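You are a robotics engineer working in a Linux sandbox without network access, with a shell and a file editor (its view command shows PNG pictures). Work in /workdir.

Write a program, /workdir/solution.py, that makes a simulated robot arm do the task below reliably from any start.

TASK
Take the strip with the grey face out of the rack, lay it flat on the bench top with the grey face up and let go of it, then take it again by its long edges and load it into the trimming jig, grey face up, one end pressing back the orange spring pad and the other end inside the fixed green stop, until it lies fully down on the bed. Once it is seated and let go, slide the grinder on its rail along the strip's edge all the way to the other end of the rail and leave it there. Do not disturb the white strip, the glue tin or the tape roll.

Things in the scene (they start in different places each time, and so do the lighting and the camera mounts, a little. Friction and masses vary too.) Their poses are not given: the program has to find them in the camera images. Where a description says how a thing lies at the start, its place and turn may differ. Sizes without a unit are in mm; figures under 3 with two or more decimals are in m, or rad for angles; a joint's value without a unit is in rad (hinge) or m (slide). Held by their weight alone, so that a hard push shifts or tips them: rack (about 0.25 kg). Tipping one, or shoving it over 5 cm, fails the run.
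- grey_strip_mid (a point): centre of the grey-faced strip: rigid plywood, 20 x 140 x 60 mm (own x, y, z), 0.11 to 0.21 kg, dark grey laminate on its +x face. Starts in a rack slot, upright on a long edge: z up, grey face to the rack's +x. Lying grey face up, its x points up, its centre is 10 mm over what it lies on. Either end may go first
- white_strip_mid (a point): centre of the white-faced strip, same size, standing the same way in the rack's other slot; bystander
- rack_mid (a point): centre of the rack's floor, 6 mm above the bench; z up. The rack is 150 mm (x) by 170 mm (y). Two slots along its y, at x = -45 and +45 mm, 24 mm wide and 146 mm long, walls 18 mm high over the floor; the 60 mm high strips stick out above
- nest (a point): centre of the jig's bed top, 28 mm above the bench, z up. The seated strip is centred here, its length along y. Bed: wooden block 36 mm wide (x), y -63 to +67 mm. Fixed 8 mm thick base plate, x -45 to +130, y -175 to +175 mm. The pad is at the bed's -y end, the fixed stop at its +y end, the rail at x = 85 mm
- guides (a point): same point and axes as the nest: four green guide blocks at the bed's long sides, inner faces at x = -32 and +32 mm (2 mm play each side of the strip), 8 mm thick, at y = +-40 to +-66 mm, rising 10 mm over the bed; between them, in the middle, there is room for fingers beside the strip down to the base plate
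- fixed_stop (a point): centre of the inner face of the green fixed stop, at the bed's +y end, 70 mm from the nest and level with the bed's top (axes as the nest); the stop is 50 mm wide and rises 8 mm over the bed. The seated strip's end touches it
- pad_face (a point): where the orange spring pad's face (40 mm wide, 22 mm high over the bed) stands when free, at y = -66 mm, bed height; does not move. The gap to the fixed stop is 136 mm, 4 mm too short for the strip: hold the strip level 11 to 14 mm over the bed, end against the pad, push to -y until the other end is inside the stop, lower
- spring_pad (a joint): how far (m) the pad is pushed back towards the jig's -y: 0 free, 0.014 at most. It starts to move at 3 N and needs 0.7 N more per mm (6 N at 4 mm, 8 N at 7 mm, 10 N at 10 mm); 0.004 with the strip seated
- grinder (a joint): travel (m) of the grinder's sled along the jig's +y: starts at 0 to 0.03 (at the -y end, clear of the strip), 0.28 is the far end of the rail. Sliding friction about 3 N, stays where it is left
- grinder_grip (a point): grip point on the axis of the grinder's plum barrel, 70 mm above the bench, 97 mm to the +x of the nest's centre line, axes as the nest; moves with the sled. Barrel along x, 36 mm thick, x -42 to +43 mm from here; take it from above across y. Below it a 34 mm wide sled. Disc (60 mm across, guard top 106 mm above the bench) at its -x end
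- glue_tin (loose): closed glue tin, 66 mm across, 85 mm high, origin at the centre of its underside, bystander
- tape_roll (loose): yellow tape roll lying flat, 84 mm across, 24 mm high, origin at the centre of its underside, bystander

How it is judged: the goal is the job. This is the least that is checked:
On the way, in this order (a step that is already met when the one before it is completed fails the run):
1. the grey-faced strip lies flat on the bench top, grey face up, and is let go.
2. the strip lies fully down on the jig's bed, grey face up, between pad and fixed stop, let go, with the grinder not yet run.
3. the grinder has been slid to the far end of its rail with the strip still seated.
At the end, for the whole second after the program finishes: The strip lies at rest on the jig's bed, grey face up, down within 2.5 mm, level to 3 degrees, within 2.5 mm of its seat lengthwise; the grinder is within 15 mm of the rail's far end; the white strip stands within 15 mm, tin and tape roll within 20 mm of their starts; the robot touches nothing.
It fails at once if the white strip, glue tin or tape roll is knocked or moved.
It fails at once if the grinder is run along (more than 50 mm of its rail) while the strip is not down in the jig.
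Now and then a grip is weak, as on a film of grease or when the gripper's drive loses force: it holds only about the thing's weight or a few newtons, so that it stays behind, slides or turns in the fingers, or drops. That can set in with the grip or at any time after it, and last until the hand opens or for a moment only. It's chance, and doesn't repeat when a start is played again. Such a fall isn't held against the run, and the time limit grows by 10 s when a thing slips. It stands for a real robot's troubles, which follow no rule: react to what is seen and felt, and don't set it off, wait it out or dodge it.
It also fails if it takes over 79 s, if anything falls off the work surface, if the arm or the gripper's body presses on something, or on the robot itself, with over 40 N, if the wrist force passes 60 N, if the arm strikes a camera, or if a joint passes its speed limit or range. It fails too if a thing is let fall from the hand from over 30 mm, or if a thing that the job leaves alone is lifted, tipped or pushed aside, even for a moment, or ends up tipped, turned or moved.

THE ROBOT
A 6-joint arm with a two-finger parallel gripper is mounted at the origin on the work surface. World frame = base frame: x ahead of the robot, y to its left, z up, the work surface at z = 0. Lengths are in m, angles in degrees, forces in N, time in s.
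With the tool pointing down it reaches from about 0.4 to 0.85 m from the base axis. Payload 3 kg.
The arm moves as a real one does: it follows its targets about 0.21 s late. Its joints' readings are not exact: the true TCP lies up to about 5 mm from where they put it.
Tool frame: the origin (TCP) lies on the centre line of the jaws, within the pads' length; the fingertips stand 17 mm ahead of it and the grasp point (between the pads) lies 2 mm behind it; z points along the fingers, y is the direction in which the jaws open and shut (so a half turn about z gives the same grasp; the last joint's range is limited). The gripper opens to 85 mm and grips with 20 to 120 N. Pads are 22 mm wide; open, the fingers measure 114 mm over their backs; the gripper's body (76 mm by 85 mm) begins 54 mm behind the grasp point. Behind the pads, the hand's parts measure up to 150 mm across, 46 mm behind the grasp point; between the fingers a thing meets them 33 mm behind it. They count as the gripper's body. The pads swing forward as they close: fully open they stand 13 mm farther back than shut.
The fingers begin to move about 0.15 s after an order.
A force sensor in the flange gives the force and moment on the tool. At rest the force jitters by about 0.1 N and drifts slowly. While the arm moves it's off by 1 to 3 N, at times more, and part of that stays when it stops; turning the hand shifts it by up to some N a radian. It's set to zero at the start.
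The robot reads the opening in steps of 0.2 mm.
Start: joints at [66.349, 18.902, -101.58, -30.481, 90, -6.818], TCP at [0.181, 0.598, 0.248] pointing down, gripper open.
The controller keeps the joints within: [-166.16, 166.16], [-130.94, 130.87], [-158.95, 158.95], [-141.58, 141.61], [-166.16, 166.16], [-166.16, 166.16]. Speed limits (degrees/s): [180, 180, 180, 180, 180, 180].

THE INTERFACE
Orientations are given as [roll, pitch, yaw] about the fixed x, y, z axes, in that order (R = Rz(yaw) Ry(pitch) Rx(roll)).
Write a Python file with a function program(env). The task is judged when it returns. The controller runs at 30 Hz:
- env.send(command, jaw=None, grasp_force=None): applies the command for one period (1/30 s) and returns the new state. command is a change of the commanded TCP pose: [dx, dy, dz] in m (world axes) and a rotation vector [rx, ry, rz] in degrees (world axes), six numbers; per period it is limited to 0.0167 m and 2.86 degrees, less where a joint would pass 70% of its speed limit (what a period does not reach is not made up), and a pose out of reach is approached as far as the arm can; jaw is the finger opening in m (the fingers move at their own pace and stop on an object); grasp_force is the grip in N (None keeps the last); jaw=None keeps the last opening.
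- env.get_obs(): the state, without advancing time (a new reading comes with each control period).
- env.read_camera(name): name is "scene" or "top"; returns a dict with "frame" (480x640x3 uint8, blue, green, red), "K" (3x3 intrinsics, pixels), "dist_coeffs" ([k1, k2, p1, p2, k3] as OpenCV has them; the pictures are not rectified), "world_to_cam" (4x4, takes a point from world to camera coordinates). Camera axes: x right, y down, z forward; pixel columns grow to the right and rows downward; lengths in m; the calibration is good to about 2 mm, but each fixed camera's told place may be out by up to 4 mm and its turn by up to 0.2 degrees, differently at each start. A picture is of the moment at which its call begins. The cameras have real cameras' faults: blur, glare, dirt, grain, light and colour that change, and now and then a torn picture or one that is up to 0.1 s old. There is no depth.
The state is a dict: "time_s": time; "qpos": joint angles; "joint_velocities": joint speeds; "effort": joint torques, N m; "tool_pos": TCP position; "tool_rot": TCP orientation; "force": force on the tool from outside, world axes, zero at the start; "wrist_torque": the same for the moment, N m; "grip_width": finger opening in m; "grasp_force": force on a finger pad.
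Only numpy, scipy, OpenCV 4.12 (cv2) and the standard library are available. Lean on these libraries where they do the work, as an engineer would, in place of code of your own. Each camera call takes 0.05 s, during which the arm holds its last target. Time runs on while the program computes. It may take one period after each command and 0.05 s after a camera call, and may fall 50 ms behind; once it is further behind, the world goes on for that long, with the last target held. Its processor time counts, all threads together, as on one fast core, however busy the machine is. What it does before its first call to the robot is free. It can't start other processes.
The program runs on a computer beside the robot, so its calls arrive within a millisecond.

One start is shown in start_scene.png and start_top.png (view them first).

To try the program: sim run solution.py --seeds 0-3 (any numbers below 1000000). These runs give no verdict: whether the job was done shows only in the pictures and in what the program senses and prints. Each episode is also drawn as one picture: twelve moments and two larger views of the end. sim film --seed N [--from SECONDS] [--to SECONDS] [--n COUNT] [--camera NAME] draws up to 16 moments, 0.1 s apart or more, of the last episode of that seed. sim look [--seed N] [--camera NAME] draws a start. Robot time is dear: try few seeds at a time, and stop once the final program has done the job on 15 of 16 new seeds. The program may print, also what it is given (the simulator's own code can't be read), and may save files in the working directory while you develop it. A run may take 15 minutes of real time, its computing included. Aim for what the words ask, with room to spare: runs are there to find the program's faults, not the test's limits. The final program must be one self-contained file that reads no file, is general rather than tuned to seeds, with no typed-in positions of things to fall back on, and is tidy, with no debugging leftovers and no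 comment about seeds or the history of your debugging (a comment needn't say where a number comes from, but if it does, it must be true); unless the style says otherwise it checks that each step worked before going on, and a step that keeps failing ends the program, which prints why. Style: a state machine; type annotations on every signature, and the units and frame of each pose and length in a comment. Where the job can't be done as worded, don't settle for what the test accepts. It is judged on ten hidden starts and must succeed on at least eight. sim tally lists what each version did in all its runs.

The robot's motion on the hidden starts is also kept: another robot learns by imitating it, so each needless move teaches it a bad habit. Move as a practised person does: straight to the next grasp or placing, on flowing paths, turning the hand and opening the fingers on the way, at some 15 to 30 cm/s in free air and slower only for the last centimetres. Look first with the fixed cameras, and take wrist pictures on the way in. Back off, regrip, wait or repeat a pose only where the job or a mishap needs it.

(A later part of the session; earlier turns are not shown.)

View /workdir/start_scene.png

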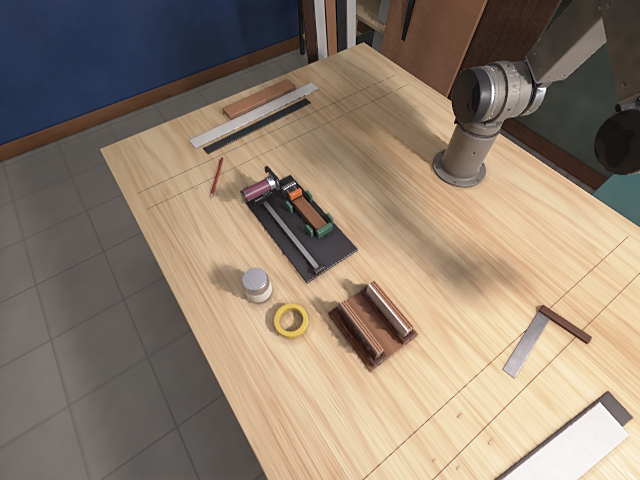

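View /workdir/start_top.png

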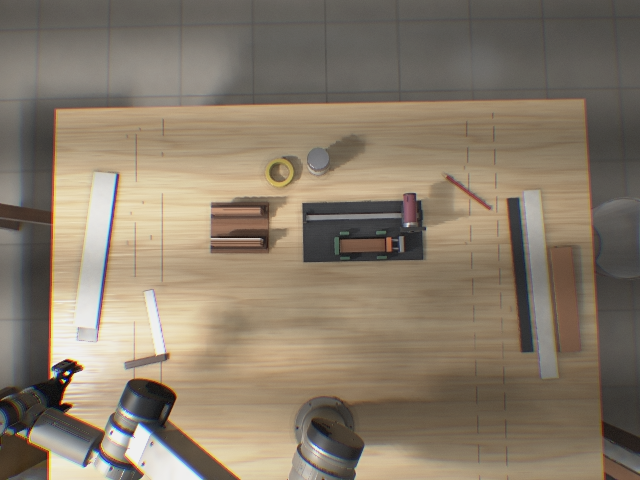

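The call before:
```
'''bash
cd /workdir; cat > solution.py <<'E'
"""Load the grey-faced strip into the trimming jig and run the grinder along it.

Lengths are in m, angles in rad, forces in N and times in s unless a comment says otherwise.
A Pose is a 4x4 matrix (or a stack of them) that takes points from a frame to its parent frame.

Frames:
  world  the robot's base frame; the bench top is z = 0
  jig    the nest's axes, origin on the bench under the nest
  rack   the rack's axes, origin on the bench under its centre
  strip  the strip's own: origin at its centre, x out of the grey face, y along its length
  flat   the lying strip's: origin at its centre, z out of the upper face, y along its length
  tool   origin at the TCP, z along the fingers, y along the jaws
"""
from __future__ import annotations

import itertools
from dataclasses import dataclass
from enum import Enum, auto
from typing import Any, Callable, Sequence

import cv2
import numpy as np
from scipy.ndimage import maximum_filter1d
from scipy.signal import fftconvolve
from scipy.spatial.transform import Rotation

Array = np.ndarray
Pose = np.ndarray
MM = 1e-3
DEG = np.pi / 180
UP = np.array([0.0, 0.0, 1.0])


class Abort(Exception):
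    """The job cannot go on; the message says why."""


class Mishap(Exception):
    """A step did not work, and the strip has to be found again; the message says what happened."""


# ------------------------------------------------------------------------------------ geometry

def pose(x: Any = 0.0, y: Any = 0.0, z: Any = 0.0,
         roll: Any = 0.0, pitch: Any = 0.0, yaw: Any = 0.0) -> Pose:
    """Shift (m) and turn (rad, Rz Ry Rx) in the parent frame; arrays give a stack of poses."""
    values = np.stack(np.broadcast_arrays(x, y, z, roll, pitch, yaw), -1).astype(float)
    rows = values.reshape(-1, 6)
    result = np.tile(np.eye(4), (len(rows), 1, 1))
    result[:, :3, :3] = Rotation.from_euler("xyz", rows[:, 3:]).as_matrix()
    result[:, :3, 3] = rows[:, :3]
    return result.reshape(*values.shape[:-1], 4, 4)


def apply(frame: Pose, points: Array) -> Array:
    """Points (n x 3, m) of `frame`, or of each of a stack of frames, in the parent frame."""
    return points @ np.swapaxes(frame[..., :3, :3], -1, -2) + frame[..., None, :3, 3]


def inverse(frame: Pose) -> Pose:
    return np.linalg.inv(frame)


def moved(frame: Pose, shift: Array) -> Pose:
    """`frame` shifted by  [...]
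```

                                    mismatch(image[stood], np.ones(3), 0.6, 1.5))
        smooth = cv2.GaussianBlur(np.sqrt(view.image), (0, 0), 0.7)
        slope = sum(cv2.Sobel(smooth, -1, dx, 1 - dx, scale=1 / 8) ** 2 for dx in (0, 1))
        self.maps = np.dstack([*(changed - 0.2 - 0.6 * mismatch(image, *face) for face in FACE_COLOURS),
                               np.tanh(8 * np.sqrt(slope.sum(-1)))]).astype(np.float32)
        for *centre, radius in view.hand:
            sideways = np.linalg.svd([view.eye - centre])[2][1]
            middle, rim = view.project(np.array([centre, centre + 1.2 * radius * sideways]))
            cv2.circle(self.maps, middle.astype(int), int(np.linalg.norm(rim - middle)), (0, 0, 0, 0), -1)

    def score(self, poses: Pose, surface: Surface) -> Array:
        """Evidence summed over the strip's image at each world pose; about 1 for its full face."""
        points, areas, channels = surface
        sight = self.view.eye - poses[:, :3, 3]
        sight = np.einsum("pi,pij->pj", sight / np.linalg.norm(sight, axis=1, keepdims=True), poses[:, :3, :3])
        pixels = self.view.project(apply(poses, points) + self.offset).astype(np.float32)
        values = cv2.remap(self.maps, pixels, None, cv2.INTER_LINEAR)[:, np.arange(len(points)), channels]
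        return (values * np.maximum(sight @ areas.T, 0)).sum(1) / (140 * MM * WIDTH)


def find_strip(views: Sequence[View], bench: Bench, near: Pose) -> tuple[Pose, float]:
    """World pose and score of a strip that left the hand at about the world pose `near`."""
    evidence = [Evidence(view, start, bench, bench.offset(camera, near))
                for camera, (view, start) in enumerate(zip(views, bench.views))]

    def scorer(spacing: float, rim: float) -> Callable[[Pose], Array]:
        surface = strip_surface(spacing, rim)

        def score(poses: Pose) -> Array:
            """The evidence, less a penalty for sinking into the bench or hanging in the air."""
            lowest = apply(poses, CORNERS)[..., 2].min(1)
            support = np.max([o.top * (o.distance(poses[:, :3, 3]) < 10 * MM) for o in bench.obstacles], 0)
            return (np.mean([camera.score(poses, surface) for camera in evidence], 0)
                    - 30 * np.maximum(-lowest, lowest - support - 3 * MM).clip(0))
        return score

    coarse, medium, fine = scorer(30 * MM, 0), scorer(7 * MM, 6 * MM), scorer(3.5 * MM, 12 * MM)
    offsets, turns = np.arange(-156, 157, 12) * MM, np.arange(-75, 90, 15) * DEG
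    guesses = [bench.strip]
    for pitch, height in ((-90, 10), (-90, 38), (90, 10), (90, 38), (0, 33), (180, 33)):  # degrees, mm
        poses = level(near) @ pose(*grid(offsets, offsets, height * MM, 0, pitch * DEG, turns))
        guesses.append(poses[np.argmax(coarse(poses))])
    steps = np.array([2 * MM, 2 * MM, 2 * MM, 2 * DEG, 4 * DEG, 2 * DEG])
    guess, _ = max((climb(medium, guess, 2 * steps, 2) for guess in guesses), key=lambda candidate: candidate[1])
    return climb(fine, guess, steps, 3)


# ------------------------------------------------------------------------------------ the arm

PERIOD = 1 / 30
FAST, NEAR, SLOW, CREEP = 0.28, 0.16, 0.07, 0.014  # m/s: free air, near things, last centimetres, feeling
TURN_RATE = 70 * DEG  # rad/s
JOINT_RATE = 105 * DEG  # rad/s, below the rate at which the controller cuts a command short
JOINT_RANGE = np.array([160, 125, 157, 139, 160, 160]) * DEG  # a little inside the controller's
INNER_RADIUS = 0.44  # m from the base axis: paths bow outward rather than cut inside this
OPEN = 85 * MM
SENSOR = 178 * MM  # the force sensor stands this far behind the TCP
DOWN = pose(roll=np.pi, yaw=np.pi / 2)  # tool pointing along a frame's -z, jaws along its x
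HALF_TURN = pose(yaw=np.pi)


def joints(tcp: Pose) -> Array:
    """Joint angles (rad) for world TCP poses, elbow up; NaN where the pose is out of reach."""
    shoulder, upper, fore, offset, wrist, hand = 0.2755, 0.3619, 0.3148, 0.0742, 0.232, 0.2099  # links, m
    centre = tcp[..., :3, 3] - hand * tcp[..., :3, 2]
    with np.errstate(invalid="ignore"):
        q1 = np.arctan2(centre[..., 1], centre[..., 0]) - np.arcsin(offset / np.hypot(centre[..., 0], centre[..., 1]))
        local = pose(yaw=-np.nan_to_num(q1)) @ tcp  # in the frame that turns with the first joint
        x, z = local[..., :3, 0], local[..., :3, 2]
        lean = np.arctan2(z[..., 0], z[..., 2]) % (2 * np.pi) - np.pi / 2
        link = np.stack([np.sin(lean), np.zeros_like(lean), np.cos(lean)], -1)
        reach = local[..., :3, 3] - hand * z - wrist * link - (0, offset, shoulder)
        bend = np.arccos(((reach ** 2).sum(-1) - upper ** 2 - fore ** 2) / (2 * upper * fore))
        q2 = np.arctan2(reach[..., 0], reach[..., 2]) - np.arctan2(fore * np.sin(bend), upper + fore * np.cos(bend))
        q6 = np.arctan2((np.cross(link, x) * z).sum(-1), (link * x).sum(-1))
        return np.stack([q1, q2, -bend, lean - q2 - bend, np.arccos(-z[..., 1]), q6], -1)


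def reachable(tcps: Pose) -> bool:
    """Whether the arm can run through a stack of world TCP poses."""
    angles = joints(tcps)
    return bool((np.abs(angles) < JOINT_RANGE).all() and (np.abs(np.diff(angles, axis=0)) < np.pi).all())


def tip_reach(opening: float) -> float:
    """How far (m) the fingertips stand ahead of the TCP at an opening (m)."""
    return 17 * MM - 13 * MM * (opening / OPEN) ** 2.6


def hand_spheres(tcp: Pose, opening: float) -> Array:
    """Spheres (m: world centre, radius) that roughly fill the hand at a world pose and opening (m)."""
    finger = opening / 2 / MM + 6
    spheres = [(0.0, 0.0, -back, 48) for back in range(90, 300, 35)]  # mm, tool frame
    for side in (-1, 1):
        spheres += [(0, side * finger, 4, 15), (0, side * finger, -16, 17), (0, side * (finger + 10), -38, 22),
                    (0, side * 52, -65, 26), (0, side * finger * 0.6, -50, 24)]
    table = np.array(spheres) * MM
    return np.c_[apply(tcp, table[:, :3]), table[:, 3]]


@dataclass
class Via:
    """A point on a path, with the speed and the finger opening on the way to it."""
    tcp: Pose  # world
    speed: float = FAST  # m/s
    jaw: float | None = None  # m; None keeps the opening


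def blend(start: Pose, end: Pose, shares: Array) -> Pose:
    """World poses at the given shares of the direct way from `start` to `end`."""
    points = start[:3, 3] + shares[:, None] * (end[:3, 3] - start[:3, 3])
    least = np.minimum(np.interp(shares, (0, 1), (np.hypot(*start[:2, 3]), np.hypot(*end[:2, 3]))), INNER_RADIUS)
    points[:, :2] *= np.maximum(1, least / np.hypot(*points.T[:2]))[:, None]
    turn = Rotation.from_matrix(end[:3, :3] @ start[:3, :3].T).as_rotvec()
    poses = pose(*points.T)
    poses[:, :3, :3] = Rotation.from_rotvec(shares[:, None] * turn).as_matrix() @ start[:3, :3]
    return poses


def timed_path(start: Pose, vias: Sequence[Via]) -> tuple[Pose, list[float | None]]:
    """One world TCP pose and jaw order (m) per period, with corners and changes of speed rounded."""
    window = np.hanning(13)[1:-1]
    poses, jaws, clock = [start[None]], [None] * (len(window) // 2), 0.0  # the clock counts periods
    for via in vias:
        samples = blend(start, via.tcp, np.linspace(0, 1, 9))
        if not reachable(samples):
            raise Abort(f"the arm cannot reach {np.round(via.tcp[:3, 3], 3)}")
        duration = max(distance_between(start, via.tcp) / via.speed, turn_between(start, via.tcp) / TURN_RATE,
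                       8 * np.abs(np.diff(joints(samples), axis=0)).max() / JOINT_RATE) / PERIOD
        ticks = np.arange(int(clock) + 1, int(clock + duration) + 1)
        if len(ticks):
            poses.append(blend(start, via.tcp, (ticks - clock) / duration))
        jaws += [via.jaw] * len(ticks)
        start, clock = via.tcp, clock + duration
    padded = np.pad(np.concatenate([*poses, start[None]]), ((len(window) - 2, len(window) - 1), (0, 0), (0, 0)), "edge")
    path = np.lib.stride_tricks.sliding_window_view(padded, len(window), axis=0) @ (window / window.sum())
    path[:, :3, :3] = Rotation.from_matrix(path[:, :3, :3]).as_matrix()
    return path, jaws + [vias[-1].jaw] * (len(path) - len(jaws))


class Arm:
    """The robot, commanded in absolute world poses."""

    def __init__(self, env: Any) -> None:
        self.env = env
        self.wrenches: list[Array] = []  # force (N) and moment (N m) on the tool, world axes, per period
        self.read(env.get_obs())
        self.target = self.tcp  # commanded TCP, world

    def read(self, state: dict) -> None:
        self.tcp = pose(*state["tool_pos"], *np.radians(state["tool_rot"]))  # measured TCP, world
        self.opening = float(state["grip_width"])  # m
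        self.squeeze = float(state["grasp_force"])  # N
        self.wrenches.append(np.r_[state["force"], state["wrist_torque"]])

    def wrench(self, periods: int) -> Array:
        """Mean force (N) and moment (N m) over the last periods, world axes."""
        return np.mean(self.wrenches[-periods:], 0)

    def jolt(self) -> Array:
        """The latest force (N, world) less that of a moment before, which is free of the sensor's drift."""
        return (self.wrenches[-1] - np.mean(self.wrenches[-8:][:4], 0))[:3]

    def look(self, camera: str, count: int = 1) -> View:
        return View([self.env.read_camera(camera) for _ in range(count)], hand_spheres(self.tcp, self.opening))

    def step(self, target: Pose, jaw: float | None = None, grip: float | None = None) -> None:
        """One period towards a world TCP pose, with a finger opening (m) and grip (N)."""
        turn = Rotation.from_matrix(target[:3, :3] @ self.target[:3, :3].T).as_rotvec(degrees=True)
        self.read(self.env.send(np.r_[target[:3, 3] - self.target[:3, 3], turn], jaw=jaw, grasp_force=grip))
        self.target = target

    def wait(self, seconds: float, jaw: float | None = None, grip: float | None = None) -> None:
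        """Keep the target while the fingers go to an opening (m) with a grip (N)."""
        for _ in range(round(seconds / PERIOD)):
            self.step(self.target, jaw, grip)

    def settle(self, tolerance: float) -> None:
        """Let the arm catch up with its target to within `tolerance` (m)."""
        for _ in range(20):
            if distance_between(self.tcp, self.target) < tolerance:
                return
            self.step(self.target)

    def stop(self, away: Array) -> None:
        """Call back the target, which runs ahead of the arm, to where the arm is plus `away` (m, world)."""
        goal = moved(self.target, self.tcp[:3, 3] + away - self.target[:3, 3])
        count = 1 + int(distance_between(goal, self.target) / (9 * MM))
        for target in blend(self.target, goal, np.arange(1, count + 1) / count):
            self.step(target)

    def move(self, *vias: Via, until: Callable[[], bool] = lambda: False) -> bool:
        """Follow a flowing path. Break off and return True if `until` holds or the hand strikes something."""
        for target, jaw in zip(*timed_path(self.target, vias)):
            self.step(target, jaw)
            jolt = self.jolt()
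            struck = np.linalg.norm(jolt) > 16 and jolt @ (self.target - self.tcp)[:3, 3] < 0
            if struck or until():
                self.stop(2 * MM * jolt / np.linalg.norm(jolt) if struck else 0 * UP)
                return True
        return False

    def feel(self, direction: Array, distance: float, force: float, speed: float = CREEP) -> bool:
        """Creep (m/s) up to `distance` (m) along a world direction; stop and return True at `force` (N)."""
        start = self.target
        for travel in np.arange(speed * PERIOD, distance + 0.25 * speed, speed * PERIOD):
            self.step(moved(start, min(travel, distance) * direction))
            if -self.jolt() @ direction > force:
                self.stop(-0.3 * MM * direction)
                return True
        return False

    def handiest(self, *tcps: Pose) -> Pose:
        """No turn or a half turn about the tool's z: whichever suits running through these world poses."""
        def cost(turn: Pose) -> float:
            last = joints(np.stack([self.target, *(tcp @ turn for tcp in tcps)]))[:, 5]
            awkward = np.abs(last[1:]).max() > JOINT_RANGE[5] - 5 * DEG or abs(last[1] - last[0]) > np.pi
            return turn_between(self.target, tcps[0] @ turn) + 10 * awkward

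        return min(pose(), HALF_TURN, key=cost)


# ------------------------------------------------------------------------------------ planning

PINCH = pose(z=8 * MM + tip_reach(THICKNESS)) @ DOWN  # TCP in the strip frame: tips 22 mm down its faces
SPAN = pose(z=-4 * MM + tip_reach(WIDTH)) @ DOWN  # TCP in the flat frame: tips 6 mm over its underside
SLANT = pose(y=40 * MM, z=2 * MM, roll=-45 * DEG) @ pose(z=tip_reach(WIDTH)) @ DOWN  # TCP in the flat frame
# The strip set down on a long edge, leaning well past the 18 degrees at which it tips, in the flat
# frame in which it will come to lie.
LEANING = pose(x=30 * MM, z=-10 * MM, pitch=-30 * DEG) @ pose(x=10 * MM, z=30 * MM)
ON_END = pose(z=60 * MM, roll=np.pi / 2)  # the strip stood on its -y end, in the flat frame it lay in
UNDER_STRIP = footprint((-30, 30), (-70, 70))  # flat frame
UNDER_FINGERS = footprint((-62, 62), (-15, 15))  # flat frame
SHARES = np.linspace(0, 1, 11)  # the points along a carry at which its clearance is worked out


def passes(obstacles: Sequence[Obstacle], start: Pose, end: Pose) -> Array:
    """Whether a strip carried from `start` to `end` (world) is over each obstacle at each share."""
    points = apply(blend(level(start), level(end), SHARES), UNDER_STRIP)
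    return np.array([o.distance(points).min(1) < (20 if o.bystander else 8) * MM for o in obstacles])


def carry(obstacles: Sequence[Obstacle], start: Pose, end: Pose, hold: Pose,
          undersides: tuple[float, float]) -> list[Via]:
    """A low arc that takes the strip from `start` to above `end` (world), the TCP at `hold` in its frame.

    `undersides` are the heights (m) of the strip's lowest edge at `start` and at `end`.
    """
    tops = np.array([o.top for o in obstacles])
    need = maximum_filter1d((passes(obstacles, start, end) * tops[:, None]).max(0), 3) + 16 * MM
    need[1:-2] = np.maximum(need[1:-2], 32 * MM)
    need[0] = max(need[0] + 8 * MM, undersides[0] + 20 * MM)  # allows for the rounding of the corner
    apart = np.abs(SHARES[:, None] - SHARES) * distance_between(level(start), level(end))
    need = (need - 0.7 * apart).max(1)
    need = np.minimum(np.maximum.accumulate(need), np.maximum.accumulate(need[::-1])[::-1])
    lifts = need - np.interp(SHARES, (0, 1), undersides)
    return [Via(raised(tcp, lift), FAST if 0.15 < share < 0.95 else NEAR)
            for tcp, lift, share in zip(blend(start @ hold, end @ hold, SHARES), lifts, SHARES)]


def choose_place(bench: Bench, strip: Pose, tcp: Pose, tcps: Sequence[Pose], under_hand: Array) -> Pose:
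    """World flat frame on free bench for a strip now at `strip`, held with the TCP at `tcp` (world).

    The TCP poses `tcps` (flat frame) are in easy reach there and nothing tall stands at the points
    `under_hand` (m, flat frame). The scene camera sees the place from the side, and the way there
    and on to the jig is short and, if it can be, clear of the bystanders.
    """
    comfort = np.array([150, 110, 152, 128, 140, 150]) * DEG
    eye, seat = bench.views[1].eye, bench.jig @ SEAT
    x, y = grid(np.arange(0.30, 0.78, 0.02), np.arange(-0.36, 0.37, 0.02))
    spots = pose(x, y, THICKNESS / 2)
    usable = ((np.min([o.distance(spots[:, :3, 3]) for o in bench.obstacles], 0) > 45 * MM)
              & (np.hypot(x - eye[0], y - eye[1]) > 0.2) & (np.hypot(x, y) < 0.75)
              & (np.abs(joints(spots @ SPAN)) < comfort)[:, :5].all(1))
    flats = (spots[usable, None] @ pose(yaw=np.arange(0, 360, 10) * DEG)).reshape(-1, 4, 4)
    for each in tcps:
        flats = flats[(np.abs(joints(flats @ each)) < comfort).all(1)]
    centres = flats[:, :3, 3]
    cost = (np.linalg.norm(centres - strip[:3, 3], axis=1) + np.linalg.norm(centres - seat[:3, 3], axis=1)
            + 0.10 * np.abs(joints(flats @ tcps[0]) - joints(tcp)).max(1)
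            + 0.08 * np.arccos(np.minimum(np.abs(flats[:, :3, 1] @ seat[:3, 1]), 1)))  # m, turns counted in
    cheapest = np.argsort(cost)[:3000]
    flats, cost = flats[cheapest], cost[cheapest]
    low, high = apply(flats, np.vstack([UNDER_STRIP, UNDER_FINGERS])), apply(flats, under_hand)
    room = np.min([o.distance(low).min(1) for o in bench.obstacles] + [0.45 - np.abs(low[..., 1]).max(1)]
                  + [o.distance(high).min(1) for o in bench.obstacles if o.top > 25 * MM], 0)
    cost = np.where(room > 18 * MM, cost + 5 * np.maximum(0, 35 * MM - room), np.inf)
    bystanders = [o for o in bench.obstacles if o.bystander]
    best, least = None, np.inf
    for index in np.argsort(cost)[:200]:
        if cost[index] >= least:
            break
        flat = flats[index]
        total = cost[index] + 0.12 * sum(passes(bystanders, *way).any() for way in ((strip, flat), (flat, seat)))
        if total < least and reachable(blend(tcp, flat @ tcps[0], SHARES)):
            best, least = flat, total
    if best is None:
        raise Abort("there is no free place on the bench for the strip")
    return best


# ------------------------------------------------------------------------------------ the job

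PINCH_FORCE, SPAN_FORCE = 25.0, 70.0  # N
MOST_MISHAPS = 4


class State(Enum):
    PICK = auto()  # pinch the standing strip
    LAY = auto()  # carry it out and lay it down grey face up
    TAKE = auto()  # take the lying strip by its long edges
    LOAD = auto()  # carry it to the jig and seat it
    GRIND = auto()  # slide the grinder along
    DONE = auto()
    # Only after a mishap:
    FIND = auto()  # let go, stand back and see where the strip is
    SET_DOWN = auto()  # put the strip flat on free bench
    TURN_OVER = auto()  # turn it from grey face down to grey face up
    PRESS = auto()  # press it home in the jig


class Job:
    """The state machine. Each state's method does its step, checks it and returns the next state."""

    def __init__(self, env: Any) -> None:
        self.arm = Arm(env)
        self.bench = Bench(self.arm.look("top", 3), self.arm.look("scene", 3))
        self.strip = self.bench.strip  # world: where the strip stands (strip frame) or lies (flat frame)
        self.hold = PINCH  # the TCP in that frame
        self.width, self.force = THICKNESS, PINCH_FORCE  # m between the fingers, and the grip in N
        self.place = pose()  # world flat frame in which the strip is to be put on the bench
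        self.jig = self.bench.jig  # world; corrected to the arm's own readings while loading
        self.grinder = self.bench.grinder  # m, jig y
        self.grey_up = True
        self.on_bench = False  # the strip lay flat on the bench when last seen
        self.laid = False  # it has lain there grey face up, let go
        self.pressed = False  # it has been pressed since it was last loaded
        self.mishaps = 0

    def run(self) -> None:
        steps = {State.PICK: self.pick, State.LAY: self.lay, State.TAKE: self.take, State.LOAD: self.load,
                 State.GRIND: self.grind, State.FIND: self.find, State.SET_DOWN: self.set_down,
                 State.TURN_OVER: self.turn_over, State.PRESS: self.press}
        state = State.PICK
        while state is not State.DONE:
            try:
                state = steps[state]()
            except Mishap as mishap:
                print(f"{state.name}: {mishap}.")
                state = State.FIND
                self.mishaps += 1
                if self.mishaps > MOST_MISHAPS:
                    self.let_go()
                    raise Abort("too many mishaps") from mishap

    # -------------------------------------------------------------------- taking and holding

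    def go(self, *vias: Via) -> None:
        """Move with the hand empty."""
        if self.arm.move(*vias):
            raise Mishap("the hand struck something")

    def reach_for(self, grasp: Pose, jaw: float) -> None:
        """Bring the fingers, opened to `jaw` (m), round the strip at the world TCP pose `grasp`."""
        arm, back = self.arm, -grasp[:3, 2]
        last = Via(grasp, SLOW / 2 if self.mishaps else SLOW, jaw)
        if distance_between(level(arm.target), level(grasp)) < 25 * MM and distance_between(arm.target, grasp) < 0.05:
            self.go(last)
        else:
            self.go(Via(moved(grasp, 65 * MM * back), FAST, jaw), Via(moved(grasp, 22 * MM * back), NEAR), last)
        arm.settle(2 * MM)

    def close(self, width: float, force: float) -> None:
        """Grip the strip where it is `width` (m) across, with `force` (N)."""
        arm, there = self.arm, 0
        self.width, self.force = width, force
        for _ in range(30):
            arm.step(arm.target, width - 8 * MM, force)
            there += arm.opening < width + 1 * MM
            if arm.squeeze > 0.7 * force or there > 4:
                break
        if abs(arm.opening - width) > 4 * MM:
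            raise Mishap("the fingers did not close on the strip")

    def holding(self) -> bool:
        return abs(self.arm.opening - self.width) < 4 * MM

    def held(self) -> Pose:
        """World pose of the strip in hand, by the arm's readings."""
        return self.arm.tcp @ inverse(self.hold)

    def move_holding(self, *vias: Via) -> None:
        """Move with the strip in hand; a grip that weakens before the strip is off its place is not trusted."""
        arm, start = self.arm, self.arm.tcp

        def failing() -> bool:
            return not self.holding() or (arm.squeeze < 0.5 * self.force and distance_between(arm.tcp, start) < 6 * MM)

        if arm.move(*vias, until=failing):
            raise Mishap("the grip is weak or the strip struck something" if self.holding()
                         else "the strip slipped out of the fingers")

    def touch_down(self, tcp: Pose, *vias: Via) -> None:
        """Carry the strip by `vias` and set it on the bench, expected with the TCP at the world pose `tcp`."""
        margin = (10 if self.mishaps else 5) * MM
        self.move_holding(*vias, Via(raised(tcp, margin), SLOW))
        self.arm.settle(2.5 * MM)
        self.arm.feel(-UP, margin + 4 * MM, 4.0)

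    def let_go(self) -> None:
        """Open the hand, after lowering the strip onto whatever is under it if it is still held."""
        arm = self.arm
        if self.holding():
            over_bed = distance_between(level(self.held()), self.jig) < 40 * MM
            half = (WIDTH if self.width == THICKNESS else THICKNESS) / 2
            arm.settle(3 * MM)
            arm.feel(-UP, self.held()[2, 3] - half - BED_TOP * over_bed, 4.0, 0.02)
        arm.wait(0.3, min(self.width + 24 * MM, OPEN))

    # -------------------------------------------------------------------- out of the rack

    def pick(self) -> State:
        self.hold = PINCH @ self.arm.handiest(self.strip @ PINCH)
        grasp = self.strip @ self.hold
        self.place = choose_place(self.bench, self.strip, grasp, [LEANING @ self.hold],
                                  footprint((-120, 80), (-42, 42)))
        self.reach_for(grasp, 44 * MM)
        self.centre_on_strip()
        self.close(THICKNESS, PINCH_FORCE)
        return State.LAY

    def centre_on_strip(self) -> None:
        """Half close the fingers and give way to the one that touches, so as not to drag the rack."""
        arm, free = self.arm, self.arm.wrench(3)
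        across, along = self.strip[:3, 0], self.strip[:3, 1]
        for order in np.maximum(np.arange(42, 15, -2), 26) * MM:
            arm.step(arm.target, order, PINCH_FORCE)
            push = -(arm.wrench(2) - free)[3:] @ along / SENSOR  # N along `across`
            if abs(push) > 0.2 and arm.opening < 38 * MM:
                self.strip = moved(self.strip, np.sign(push) * (arm.opening - THICKNESS) / 2 * across)
                arm.step(self.strip @ self.hold, arm.opening)
                arm.wait(0.2)
                return

    def lay(self) -> State:
        leaning = self.place @ LEANING
        undersides = (self.strip[2, 3] - WIDTH / 2, 0.0)
        self.touch_down(leaning @ self.hold, *carry(self.bench.obstacles, self.strip, leaning, self.hold, undersides))
        self.lower_on_finger()
        clear = moved(self.arm.target, -7 * MM * self.place[:3, 0] + 4 * MM * UP)
        return self.check_laid(Via(clear, SLOW))

    def lower_on_finger(self) -> None:
        """Open the leaning hand and draw the lower finger away, so that the strip rides down on its pad."""
        arm, start = self.arm, self.arm.target
        axes = (self.place @ LEANING)[:3, :3]
        for tick in range(1, 28):
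            jaw = THICKNESS + (OPEN - THICKNESS) * tick / 27
            swing = tip_reach(THICKNESS) - tip_reach(min(jaw + 5 * MM, OPEN))  # the pads swing back as they open
            target = moved(start, axes @ (-21 * MM * min(tick / 20, 1), 0, -swing))
            if tick > 12 and arm.jolt()[2] > 6.0:  # the fingertip has met the bench
                lift = max(0.0, arm.tcp[2, 3] + 1 * MM - target[2, 3])
                start, target = raised(start, lift), raised(target, lift)
            arm.step(target, jaw)

    def check_laid(self, *vias: Via) -> State:
        """Rise by `vias` to above the strip just let go, and see that it lies grey face up in its place."""
        arm = self.arm
        hover = raised(self.place @ SPAN, 28 * MM)
        self.go(*vias, Via(hover @ arm.handiest(hover), NEAR, OPEN))
        offset, parts = self.bench.offset(1, self.place), [(LAMINATE, -RED - 0.5 * WARM)]
        for count in (1, 3):
            view = arm.look("scene", count)
            guess, _ = search_outline(view, parts, moved(self.place, offset), 15 * MM, 6 * DEG)
            seen, contrast = fit_outline(view, parts, guess)
            if contrast > 0.28:
                seen = moved(seen, -offset)
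                agrees = distance_between(seen, self.place) < 8 * MM
                self.strip = mean_pose([seen, self.place]) if agrees else seen
                self.grey_up = self.on_bench = self.laid = True
                return State.TAKE
        raise Mishap("the strip is not lying grey face up where it was laid")

    # -------------------------------------------------------------------- into the jig

    def take(self) -> State:
        self.hold = SPAN @ self.arm.handiest(self.strip @ SPAN)
        self.reach_for(self.strip @ self.hold, OPEN)
        self.close(WIDTH, SPAN_FORCE)
        self.hold[2, 3] = (inverse(self.strip) @ self.arm.tcp)[2, 3]
        well_held = self.on_bench or (self.mishaps < 2 and self.strip[2, 2] > np.cos(12 * DEG))
        return State.LOAD if self.laid and self.grey_up and well_held else State.SET_DOWN

    def load(self) -> State:
        arm = self.arm
        self.jig, self.pressed = self.bench.jig, False
        ready = self.jig @ SEAT @ pose(y=15 * MM, z=15 * MM)  # over the guides and stop, short of the pad
        ready = ready @ arm.handiest(ready @ self.hold)
        undersides = (self.strip[2, 3] - THICKNESS / 2, ready[2, 3] - THICKNESS / 2)
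        self.move_holding(*carry(self.bench.obstacles, self.strip, ready, self.hold, undersides),
                          Via(ready @ self.hold, 0.05))
        arm.settle(2 * MM)
        self.align()
        free = arm.wrench(4)
        self.push_pad(free)
        height = self.lower_onto_bed(free)
        arm.wait(0.3, 74 * MM)
        return State.GRIND if self.on_bench and abs(height) < 2.5 * MM else State.PRESS

    def in_jig(self) -> Array:
        """Where (m, jig frame) the centre of the held strip is."""
        return (inverse(self.jig) @ self.held())[:3, 3]

    def align(self) -> None:
        """Measure the held strip against the jig in one camera, which cancels the camera's and arm's errors."""
        before = self.in_jig()
        view = self.arm.look("scene", 3)
        self.arm.read(self.arm.env.get_obs())
        guess = self.bench.jigs[1] @ pose(*(before + self.in_jig()) / 2)
        parts = plywood_sides(view, guess)
        rough, _ = search_outline(view, parts, guess, 12 * MM)
        seen, contrast = fit_outline(view, parts, rough, np.array([1, 1, 0, 0, 0, 0]) * MM)
        if contrast > 0.15:  # else the guides are found by touch
            self.jig = self.jig @ pose(*(inverse(seen) @ guess)[:3, 3])

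    def steer(self, along: float, down: float) -> None:
        """One period's move at speeds (m/s) along the jig's -y and down, keeping to its centre line."""
        arm = self.arm
        aim = (inverse(self.jig) @ arm.target @ inverse(self.hold))[0, 3]
        across = -0.25 * (aim + np.clip(self.in_jig()[0], -1 * MM, 1 * MM))
        arm.step(moved(arm.target, self.jig[:3, :3] @ (across, -along * PERIOD, -down * PERIOD)))

    def pad_force(self, free: Array) -> float:
        """The pad's push (N) on the strip, from the moment above the wrench `free`: it is the quieter signal."""
        return float((self.arm.wrench(2) - free)[3:] @ self.jig[:3, 0] / (SENSOR + 8 * MM))

    def push_pad(self, free: Array) -> None:
        """Push the pad back some 7 mm, judged by its force above the wrench `free` (N, N m; world)."""
        for _ in range(100):
            push, (_, y, z) = self.pad_force(free), self.in_jig()
            if push > 6.3:
                if y > 7 * MM:
                    raise Mishap("the strip ran into something short of the pad")
                return
            if y < -18 * MM or not self.holding():
                break
            self.steer(0.035 if y > 10 * MM else min(0.025, 0.003 * (8.6 - push)), 0.003 * (z > SEAT[2, 3] + 13 * MM))
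        raise Mishap("the strip slid in the fingers instead of pressing the pad back")

    def lower_onto_bed(self, free: Array) -> float:
        """Lower the strip, stepping aside if it lands on a guide. Returns its height (m) over its seat."""
        arm = self.arm
        for _ in range(4):
            while arm.jolt()[2] < 6.0:
                if self.in_jig()[2] < SEAT[2, 3] - 5 * MM or not self.holding():
                    raise Mishap("the strip was not felt to reach the bed")
                if (arm.wrench(4) - free)[:3] @ self.jig[:3, 1] < 3.5:
                    raise Mishap("the pad pushed the strip back through the fingers")
                self.steer(0.0, 0.011)
            height = self.in_jig()[2] - SEAT[2, 3]
            arm.stop(0.4 * MM * UP)
            if height < 5.5 * MM:
                return height
            arm.wait(0.07)
            hardest = max(arm.wrenches[-4:], key=lambda wrench: wrench[2])
            force, moment = (hardest - free).reshape(2, 3) @ self.jig[:3, :3]
            side = -(moment[1] + (SENSOR + 17 * MM) * force[0]) / force[2]  # m, jig x of the contact
            if abs(side) < 10 * MM:
                raise Mishap("the strip landed on its end")
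            self.jig = self.jig @ pose(x=-np.sign(side) * 2.3 * MM)
            arm.step(raised(arm.target, 1.5 * MM))
            arm.wait(0.07)
            for _ in range(9):
                self.steer(0.0, 0.0)
        raise Mishap("the strip does not go in between the guides")

    def seen_seated(self) -> bool:
        """Whether the scene camera shows the strip's edge in its seat, above the guides and stop."""
        seat = self.bench.jigs[1] @ SEAT
        for count in (1, 3):
            view = self.arm.look("scene", count)
            parts = plywood_sides(view, seat, box((-30, 30), (-70, 70), (-2, 7)))
            seen, contrast = fit_outline(view, parts, seat, np.array([1, 1, 0, 0, 0, 0]) * MM)
            if contrast > 0.08 and distance_between(seen, seat) < 6 * MM:
                return True
        return False

    # -------------------------------------------------------------------- the grinder

    def grind(self) -> State:
        """Slide the grinder with 1 mm of play at each finger: a tight grip would fight the rail."""
        arm, jig = self.arm, mean_pose([self.jig, self.bench.jig])
        for attempt in range(3):
            grip, end = (jig @ pose(y=y) @ GRINDER_GRIP @ pose(yaw=np.pi / 2) @ DOWN
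                         for y in (self.grinder, max(self.grinder, RAIL_END - 8 * MM)))
            turn = arm.handiest(grip, end)
            grip, end = grip @ turn, end @ turn
            rise = raised(arm.target, max(0.0, 0.125 - arm.target[2, 3]))
            self.go(Via(rise, 0.2), Via(raised(grip, 55 * MM), FAST, 60 * MM))
            if attempt == 0 and not self.pressed and not self.seen_seated():
                raise Mishap("the strip is not seen in its seat")
            at_end = False
            if not arm.move(Via(raised(grip, 15 * MM), NEAR), Via(grip, SLOW)):
                arm.wait(0.3, 38 * MM, 20.0)
                arm.move(Via(end, 0.2))
                arm.settle(3 * MM)
                at_end = (arm.feel(jig[:3, 1], 20 * MM, 5.0) and arm.opening < 41 * MM
                          and (inverse(jig) @ arm.tcp)[1, 3] > RAIL_END - 10 * MM)
            arm.wait(0.2, 60 * MM)
            arm.move(Via(raised(arm.target, 60 * MM), 0.2))
            arm.settle(10 * MM)
            if at_end:
                return State.DONE
            print("GRIND: the grinder was not felt to reach the end of its rail.")
            self.grinder = find_grinder(arm.look("scene", 3), self.bench.jigs[1])
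        raise Abort("the grinder does not go to the end of its rail")

    # -------------------------------------------------------------------- after a mishap

    def find(self) -> State:
        arm, was_held = self.arm, self.holding()
        self.let_go()
        if was_held and distance_between(self.held(), self.strip) < 6 * MM and self.mishaps < 3:
            if self.width == THICKNESS:  # the strip never left its place
                return State.PICK
            if self.grey_up and self.on_bench:
                return State.TAKE
        near = self.held()
        aside = level(arm.target @ inverse(DOWN))
        bearing = min(np.arctan2(aside[1, 3], aside[0, 3]) + 38 * DEG, 80 * DEG)
        aside[:3, 3] = 0.46 * np.cos(bearing), 0.46 * np.sin(bearing), 0.18
        aside = aside @ DOWN
        arm.move(Via(raised(arm.target, max(0.0, 0.13 - arm.target[2, 3])), 0.2), Via(aside @ arm.handiest(aside)))
        arm.settle(20 * MM)
        strip, score = find_strip([arm.look("top", 3), arm.look("scene", 3)], self.bench, near)
        if score < 0.15:
            raise Abort("the strip is nowhere to be seen")
        return self.resume(strip)

    def resume(self, strip: Pose) -> State:
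        """The state with which to go on from a strip found at the world pose `strip` (strip frame)."""
        obstacles = self.bench.obstacles
        if abs(strip[2, 1]) > np.sin(35 * DEG):
            raise Abort("the strip stands too steeply to be taken")
        standing = abs(strip[2, 2]) > abs(strip[2, 0])
        if standing:
            self.strip = strip if strip[2, 2] > 0 else strip @ pose(roll=np.pi)
            if distance_between(self.strip, self.bench.strip) < 9 * MM:
                self.strip = self.bench.strip
        else:
            self.grey_up = strip[2, 0] > 0
            self.strip = strip @ pose(pitch=np.pi / 2 if self.grey_up else -np.pi / 2)
        half = (WIDTH if standing else THICKNESS) / 2
        under = apply(level(self.strip), UNDER_STRIP * (1 / 3 if standing else 1, 1, 1))
        self.on_bench = (min(o.distance(under).min() for o in obstacles) > -3 * MM
                         and self.strip[2, 3] < half + 12 * MM and self.strip[2, 2] > np.cos(12 * DEG))
        if self.on_bench:
            self.strip = raised(level(self.strip), half)
        fingers = apply(level(self.strip), UNDER_FINGERS * (0.6 if standing else 1, 1, 1))
        if any(o.bystander and o.distance(fingers).min() < 0 and o.top > self.strip[2, 3] - 5 * MM for o in obstacles):
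            raise Abort("the strip lies too close to a bystander to be taken")
        if standing:
            return State.PICK
        self.laid |= bool(self.on_bench and self.grey_up)
        seated = distance_between(self.strip, self.bench.jig @ SEAT) < 6 * MM and self.strip[2, 2] > np.cos(6 * DEG)
        return State.PRESS if seated and self.laid and self.grey_up and not self.pressed else State.TAKE

    def set_down(self) -> State:
        arm, tcps, under_hand = self.arm, [self.hold], footprint((-80, 80), (-42, 42))
        if not self.grey_up:
            tcps, under_hand = tcps + list(self.turning_poses()), footprint((-75, 75), (-170, 170))
        self.place = choose_place(self.bench, self.strip, arm.target, tcps, under_hand)
        undersides = (self.strip[2, 3] - THICKNESS / 2, 0.0)
        self.touch_down(self.place @ self.hold,
                        *carry(self.bench.obstacles, self.strip, self.place, self.hold, undersides))
        arm.wait(0.3, OPEN)
        return self.check_laid() if self.grey_up else State.TURN_OVER

    def turning_poses(self) -> tuple[Pose, Pose, Pose, Pose]:
        """TCP poses (flat frame) that turn the strip end over end: lying, on end, swivelled, lying again."""
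        hold = SLANT if self.hold[0, 1] > 0 else SLANT @ HALF_TURN
        swivelled = pose(pitch=np.pi) @ hold @ HALF_TURN
        return hold, ON_END @ hold, ON_END @ swivelled, pose(roll=np.pi) @ swivelled

    def turn_over(self) -> State:
        """Stand the strip on its end, swivel the open hand, and lay it down the other way up."""
        arm, place = self.arm, self.place
        hold, _, swivelled, _ = self.turning_poses()
        self.go(Via(raised(arm.target, 10 * MM), SLOW), Via(raised(place @ hold, 10 * MM), NEAR), Via(place @ hold, SLOW))
        for first, self.hold in ((0, hold), (90, inverse(ON_END) @ swivelled)):
            if first:
                self.go(Via(place @ pose(y=-2 * MM, z=103 * MM + tip_reach(WIDTH) - 3 * MM) @ level_hand(hold), NEAR),
                        Via(place @ swivelled, SLOW))
            arm.settle(1.5 * MM)
            self.close(WIDTH, SPAN_FORCE)
            angles = np.arange(first, first + 91, 15) * DEG
            heights = 70 * MM * np.abs(np.sin(angles)) + THICKNESS / 2 * (np.abs(np.cos(angles)) - 1)
            tcps = place @ pose(z=heights, roll=angles) @ self.hold
            self.touch_down(tcps[-1], *(Via(raised(tcp, 18 * MM), NEAR) for tcp in tcps))
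            arm.wait(0.4, OPEN)
        return self.check_laid(Via(raised(arm.target, 15 * MM), SLOW))

    def press(self) -> State:
        """Press each end of the strip down with the shut fingertips, and feel that it lies level on the bed."""
        arm, heights = self.arm, []
        self.pressed = True
        top = BED_TOP + THICKNESS + tip_reach(0.0)  # m, TCP height with the tips on the seated strip
        for y in (-42 * MM, 48 * MM):
            over = self.bench.jig @ pose(y=y, z=top + 12 * MM) @ DOWN
            over = over @ arm.handiest(over)
            rise = raised(arm.target, max(0.0, top + 15 * MM - arm.target[2, 3]))
            self.go(Via(rise, NEAR), Via(raised(over, 8 * MM), FAST, 10 * MM), Via(over, SLOW))
            arm.settle(2 * MM)
            if not arm.feel(-UP, 19 * MM, 8.0):
                raise Mishap("the strip is not in the jig")
            heights.append(arm.tcp[2, 3] - top)
        if max(heights) > 6 * MM or abs(heights[1] - heights[0]) > 2.5 * MM:
            raise Mishap("the strip is not down on the bed")
        return State.GRIND


def program(env: Any) -> None:
    cv2.setNumThreads(1)
    try:
        Job(env).run()
        print("Done: the strip is seated and the grinder is at the far end of its rail.")
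    except Abort as reason:
        print(f"Stopped: {reason}.")
E
python3 - <<'E'
s=open('solution.py').read()
a=s.index("        for first, self.hold in");b=s.index("    def press(self)")
s=s[:a]+'''        self.quarter_turn(hold, 0.0)
        self.go(Via(place @ swivelled, NEAR))
        self.quarter_turn(inverse(ON_END) @ swivelled, np.pi / 2)
        return self.check_laid(Via(raised(arm.target, 15 * MM), SLOW))

    def quarter_turn(self, hold: Pose, start: float) -> None:
        """Grip with the TCP at `hold` (flat frame), turn the strip on from the angle `start` (rad), let go."""
        self.hold = hold
        self.arm.settle(1.5 * MM)
        self.close(WIDTH, SPAN_FORCE)
        angles = start + np.linspace(0, np.pi / 2, 7)
        heights = 70 * MM * np.sin(angles) + THICKNESS / 2 * (np.abs(np.cos(angles)) - 1)
        tcps = self.place @ pose(z=heights, roll=angles) @ hold
        self.touch_down(tcps[-1], *(Via(raised(tcp, 18 * MM), NEAR) for tcp in tcps))
        self.arm.wait(0.4, OPEN)

'''+s[b:]
open('solution.py','w').write(s)
s=open('wrap.py').read()
a=s.index("def _trace");b=s.index("def program")
s=s[:a]+'''def _trace(name):
    g=getattr(Job,name)
    def h(self,*a,**k):
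        _E.mark(name,{k:v for k,v in self.__dict__.items() if isinstance(v,np.ndarray)}|{'jigs':self.bench.jigs,'grinder':self.bench.grinder})
        s0=self.strip;r=g(self,*a,**k)
        if name=='align': _E.mark('al',((inverse(self.jig)@self.bench.jig)[:3,3],_last[0]))
        if name=='centre_on_strip' and s0 is not self.strip: _E.mark('centred',((inverse(s0)@self.strip)[:3,3],))
        if name=='lower_onto_bed': _E.mark('bed',(self.in_jig(),self.pad_force(a[0])))
        if name=='check_laid': _E.mark('laid',(inverse(self.place)@self.strip,_last[0]))
        if name=='seen_seated': _E.mark('seat',(r,(inverse(self.bench.jigs[1]@SEAT)@_last[1])[:3,3],_last[0]))
        if name=='resume': _E.mark('resume',(r.name,self.strip,self.grey_up,self.on_bench))
        return r
    setattr(Job,name,h)
_last=[0,0];_fo=fit_outline
def fit_outline(*a,**k):
    r=_fo(*a,**k);_last[:]=r[1],r[0];return r
_fs=find_strip
def find_strip(v,b,near):
    r=_fs(v,b,near);_E.mark('found',(near,r[1]));return r
_feel=Arm.feel
def _f(self,*a):
    p=self.tcp;r=_feel(self,*a);_E.mark('feel',(r,round(distance_between(p,self.tcp)*1e3,1),round(self.tcp[2,3]*1e3,1)));return r
Arm.feel=_f
for _n in [n for n in Job.__dict__ if n[0]!='_' and n not in('run','steer','in_jig','move_holding','go','holding','held','pad_force','turning_poses','touch_down','reach_for')]: _trace(_n)
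'''+s[b:]
open('wrap.py','w').write(s)
s=open('probe.py').read()
s=s.replace("    self.feel(-UP,.008,.01,6);raise Abort('probed')","    arm.feel(-UP,.009,6,.01);return h").replace("    _low(self,free);","    h=_low(self,free);")
open('probe.py','w').write(s)
E
echo '#!/bin/bash
cat solution.py "$@" wrap.py > dev.py' > mk.sh
cat > z.py <<'E'
from solution import *
from viz import load
import time
cv2.setNumThreads(1)
np.set_printoptions(precision=1,suppress=True,linewidth=200)
def pr(P): return np.r_[P[:2,3]*1000,np.degrees(np.arctan2(P[1,0],P[0,0]))]
ims=[];H=np.array([[0,3,3,.01]])
for n in range(32):
    d=load(n);t=time.process_time();vs=[View(d[c][:3],H) for c in('top','scene')]
    b=Bench(*vs);t1=time.process_time()
    L=choose_place(b,b.strip,b.strip@PINCH,[LEANING@PINCH],footprint((-120, 80), (-42, 42)));t2=time.process_time()
    J=Job.__new__(Job);J.hold=SPAN
    try: F=choose_place(b,L,L@SPAN,[SPAN,*J.turning_poses()],footprint((-75, 75), (-170, 170)))
    except Abort: F=None
    P,s=find_strip(vs,b,b.strip) if n<12 else (b.strip,0)
    print(n,round(t1-t,2),round(t2-t1,2),pr(b.strip),pr(b.racks[1])-pr(b.racks[0]),pr(L),np.degrees(joints(L@LEANING@PINCH)),F is not None and pr(F),round(s,2),(inverse(b.strip)@P)[:3,3]*1e3,P[2,:3])
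    im=np.clip(vs[0].plan(.02)*170,0,255).astype('u1')
    def dr(F,B,c):
        q=apply(F,np.array([[B[i,0],B[j,1],0] for i,j in((0,0),(0,1),(1,1),(1,0))]))[:,:2]
        cv2.polylines(im,[((q-AREA[0])/CELL)[:,::-1].round().astype(int)],True,c)
    for o in b.obstacles: dr(o.frame,o.bounds,(0,0,255) if o.bystander else (0,255,255))
    dr(L,PLYWOOD,(0,160,0));dr(L,box((-120,80),(-42,42),(0,0)),(255,0,0))
    if F is not None: dr(F,PLYWOOD,(255,0,255))
    ims.append(im)
cv2.imwrite('pics/a.png',np.vstack([np.hstack(ims[i:i+4]) for i in range(0,32,4)]))
E
OMP_NUM_THREADS=1 python3 z.py
```

View /workdir/pics/a.png

```text
0 0.28 0.26 [555.9 243.5 -22.2] [-0.8  2.1 -0.4] [680. 240. -40.] [ 20.   60.5 -93.8 -80.5  64.3 -33.7] False 0.43 [1.9 2.5 0.4] [-0.6 -0.1  0.8]
1 0.15 0.15 [451.3 397.4  10.7] [-3.2  2.3 -0.1] [540. 220.  10.] [  15.8   64.6 -123.  -127.5   87.1  -85. ] [520. 200.  10.] 0.33 [4.3 1.2 3.6] [-0.2 -0.  -1. ]
2 0.17 0.13 [562.  412.6  18.7] [ 5.3 -6.3 -0.1] [580. 200. -10.] [  15.9   62.6 -117.2 -117.2   77.4  -67.2] [600. 220. -10.] 0.51 [0.4 0.  0. ] [ 0.1 -0.   1. ]
3 0.2 0.12 [576.4 327.9 -14.7] [-9.2 -2.6 -0.4] [560. 160. -60.] [  17.6   48.6 -120.3  -86.    60.8  -14.2] [ 340.  260. -140.] 0.26 [4.9 1.7 0.5] [-0.5  0.   0.9]
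4 0.17 0.35 [349.4 383.3 -17. ] [ 1.3 -2.1  0.2] [380. 160. -60.] [  25.5   46.3 -150.1 -109.    60.1   -5.2] [520. 200. -20.] 0.49 [ 2.8  2.5 -2.1] [0.2 0.  1. ]
5 0.34 0.25 [492.4 311.    0.9] [-0.7  1.6  0.3] [580. 120.  10.] [   3.4   64.4 -121.9 -126.1   93.3  -95.7] [580. 160. -10.] 0.18 [-16.8  -0.7  21.6] [-0.1  0.  -1. ]
6 0.16 0.13 [431.8 323.9  -8.6] [ 5.2  3.3 -0.1] [300. 300. -30.] [  47.3   51.7 -148.9 -117.9   60.8  -14.6] [300. 300.  30.] 0.3 [ 2.8  0.5 -4.7] [-0.5 -0.   0.9]
7 0.15 0.13 [421.4 412.5   8.8] [ 0.4  3.4 -0.1] [440. 220. -40.] [  28.    52.7 -137.9 -112.8   62.4  -25. ] [420. 220.  10.] 0.41 [-4.  1. -3.] [-0.1 -0.   1. ]
8 0.25 0.16 [568.4 337.5  30.4] [8.9 3.7 0.1] [500. 180. -30.] [  19.5   58.9 -131.4 -120.9   67.7  -44.6] [400. 140.   0.] 0.34 [ 8.2 -0.5 12.4] [-0.2  0.  -1. ]
9 0.18 0.18 [451.1 287.1   4.3] [ 2.1  0.1 -0.4] [320. 280. -30.] [  43.3   54.7 -148.9 -123.1   61.4  -19.1] [320. 280.  30.] 0.24 [-2.1  0.9 -0.5] [-0.1  0.   1. ]
10 0.32 0.36 [371.2 254.5  13.9] [-6.6  1.5  0.3] [580. 160.  10.] [   8.    64.4 -120.  -124.4   91.   -91.7] [580. 260.   0.] 0.35 [-1.5 -0.1  3.1] [-0.1 -0.   1. ]
11 0.16 0.39 [331.4 307.4 -16. ] [ 5.  -0.9  0.3] [420.  40. -70.] [   7.8   51.6 -149.3 -117.9   60.7  -14. ] [520. 120. -10.] 0.33 [0.5 1.  1.4] [0. 0. 1.]
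12 0.15 0.34 [369.9 244.3  -5.6] [4.2 0.2 0.2] [600. 300. -40.] [  27.6   55.7 -103.9  -82.    62.5  -25.4] [600. 300. -10.] 0 [0. 0. 0.] [0. 0. 1.]
13 0.23 0.18 [510.2 412.8  13.1] [ 4.4 -4.4  0.1] [560. 220. -10.] [  18.7   62.3 -119.3 -118.4   76.1  -64.7] [540. 200. -10.] 0 [0. 0. 0.] [0. 0. 1.]
14 0.2 0.26 [457.2 261.2 -33.9] [-3.2 -0.9 -0.3] [580.  80.   0.] [   0.7   64.7 -122.8 -127.4   89.7  -89.4] [400. -60.   0.] 0 [0. 0. 0.] [0. 0. 1.]
15 0.26 0.16 [450.  270.4 -24.7] [ 5.2  0.3 -0.1] [560. 200. -10.] [  16.5   62.6 -120.6 -120.5   77.1  -66.6] [600. 300.   0.] 0 [0. 0. 0.] [0. 0. 1.]
16 0.16 0.12 [488.1 204.6   0.8] [ 3.9 -1.4 -0.4] [600. 260.   0.] [  19.7   63.7 -109.7 -111.9   80.3  -72.8] [620. 280.   0.] 0 [0. 0. 0.] [0. 0. 1.]
17 0.17 0.16 [568.8 377.4   0.2] [-4.  -1.6  0.2] [560. 180.   0.] [  12.6   64.2 -121.9 -125.5   83.8  -79.1] [540. 100.   0.] 0 [0. 0. 0.] [0. 0. 1.]
18 0.17 0.15 [578.  394.2  -4.3] [-2.3  4.5  0.1] [540. 200.   0.] [  15.4   64.2 -124.  -127.3   82.4  -76.6] [520. 120.   0.] 0 [-0.  0.  0.] [0. 0. 1.]
19 0.17 0.19 [384.8 282.9   2.2] [6.3 3.9 0.4] [560. 120. -10.] [   7.5   64.1 -124.5 -127.5   81.4  -74.7] [400. -60.   0.] 0 [0. 0. 0.] [0. 0. 1.]
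20 0.17 0.12 [531.2 244.3  -8.5] [-4.8 -5.6  0.1] [400. 120. -60.] [  19.1   51.  -149.9 -117.1   60.6  -12.5] [380. 200.  10.] 0 [ 0. -0.  0.] [0. 0. 1.]
21 0.17 0.13 [454.3 274.8  -1.3] [ 7.2 -0.8 -0.1] [480. 100. -50.] [  12.8   55.4 -138.3 -118.5   63.6  -30.7] [580. 280.   0.] 0 [0. 0. 0.] [0. 0. 1.]
22 0.16 0.19 [605.6 378.   12.3] [-7.2 -2.1 -0.1] [600. 180.   0.] [  11.6   63.9 -115.1 -118.5   84.2  -79.9] [540.  60.   0.] 0 [0. 0. 0.] [0. 0. 1.]
23 0.16 0.15 [432.9 274.5  -5.3] [1.9 5.3 0.1] [460.  80. -60.] [  11.7   52.  -142.  -114.3   61.7  -20.9] [460.  80. -10.] 0 [-0. -0.  0.] [0. 0. 1.]
24 0.19 0.18 [384.5 231.1  -7.7] [7.  3.  0.2] [440.  40. -60.] [   6.7   57.3 -146.3 -126.5   62.7  -26.4] [ 700. -220.    0.] 0 [0. 0. 0.] [0. 0. 1.]
25 0.15 0.14 [527.8 273.3 -10.9] [ 2.5 -1.5 -0.4] [480.  80. -60.] [  11.2   51.3 -138.6 -110.5   61.8  -21.5] [480.  80.   0.] 0 [-0. -0.  0.] [0. 0. 1.]
26 0.15 0.15 [449.6 312.5   0.1] [-2.8  3.   0.4] [440. 120. -50.] [  16.7   55.8 -144.  -122.7   62.7  -26.4] [440. 120.  10.] 0 [0. 0. 0.] [0. 0. 1.]
27 0.18 0.17 [600.4 186.9 -28.4] [ 1.5  3.1 -0.1] [440.  40. -70.] [   7.4   50.  -145.9 -113.1   60.8  -14.4] [420. -40. -10.] 0 [0. 0. 0.] [0. 0. 1.]
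28 0.31 0.18 [346.3 276.8  -8.1] [ 2.7  1.1 -0.2] [560. 100. -30.] [   8.5   60.8 -125.  -120.2   71.9  -55.4] [560. 200. -10.] 0 [-0. -0.  0.] [0. 0. 1.]
29 0.15 0.14 [453.7 406.4   9.4] [ 2.2 -2.4  0.2] [500. 220. -40.] [  24.9   52.9 -128.5 -105.2   63.1  -28.5] [500. 200. -10.] 0 [0. 0. 0.] [0. 0. 1.]
30 0.16 0.13 [558.4 197.4  -3.3] [5.  8.1 0.4] [680. 260. -20.] [ 19.8  64.4 -93.7 -92.   71.3 -54.2] [640. 340.  10.] 0 [0. 0. 0.] [0. 0. 1.]
31 0.15 0.13 [551.3 243.7  12.9] [ 7.9 -4.7 -0.4] [440. 120. -50.] [  16.7   55.8 -144.  -122.7   62.7  -26.4] [420. 200.   0.] 0 [0. 0. 0.] [0. 0. 1.]
```

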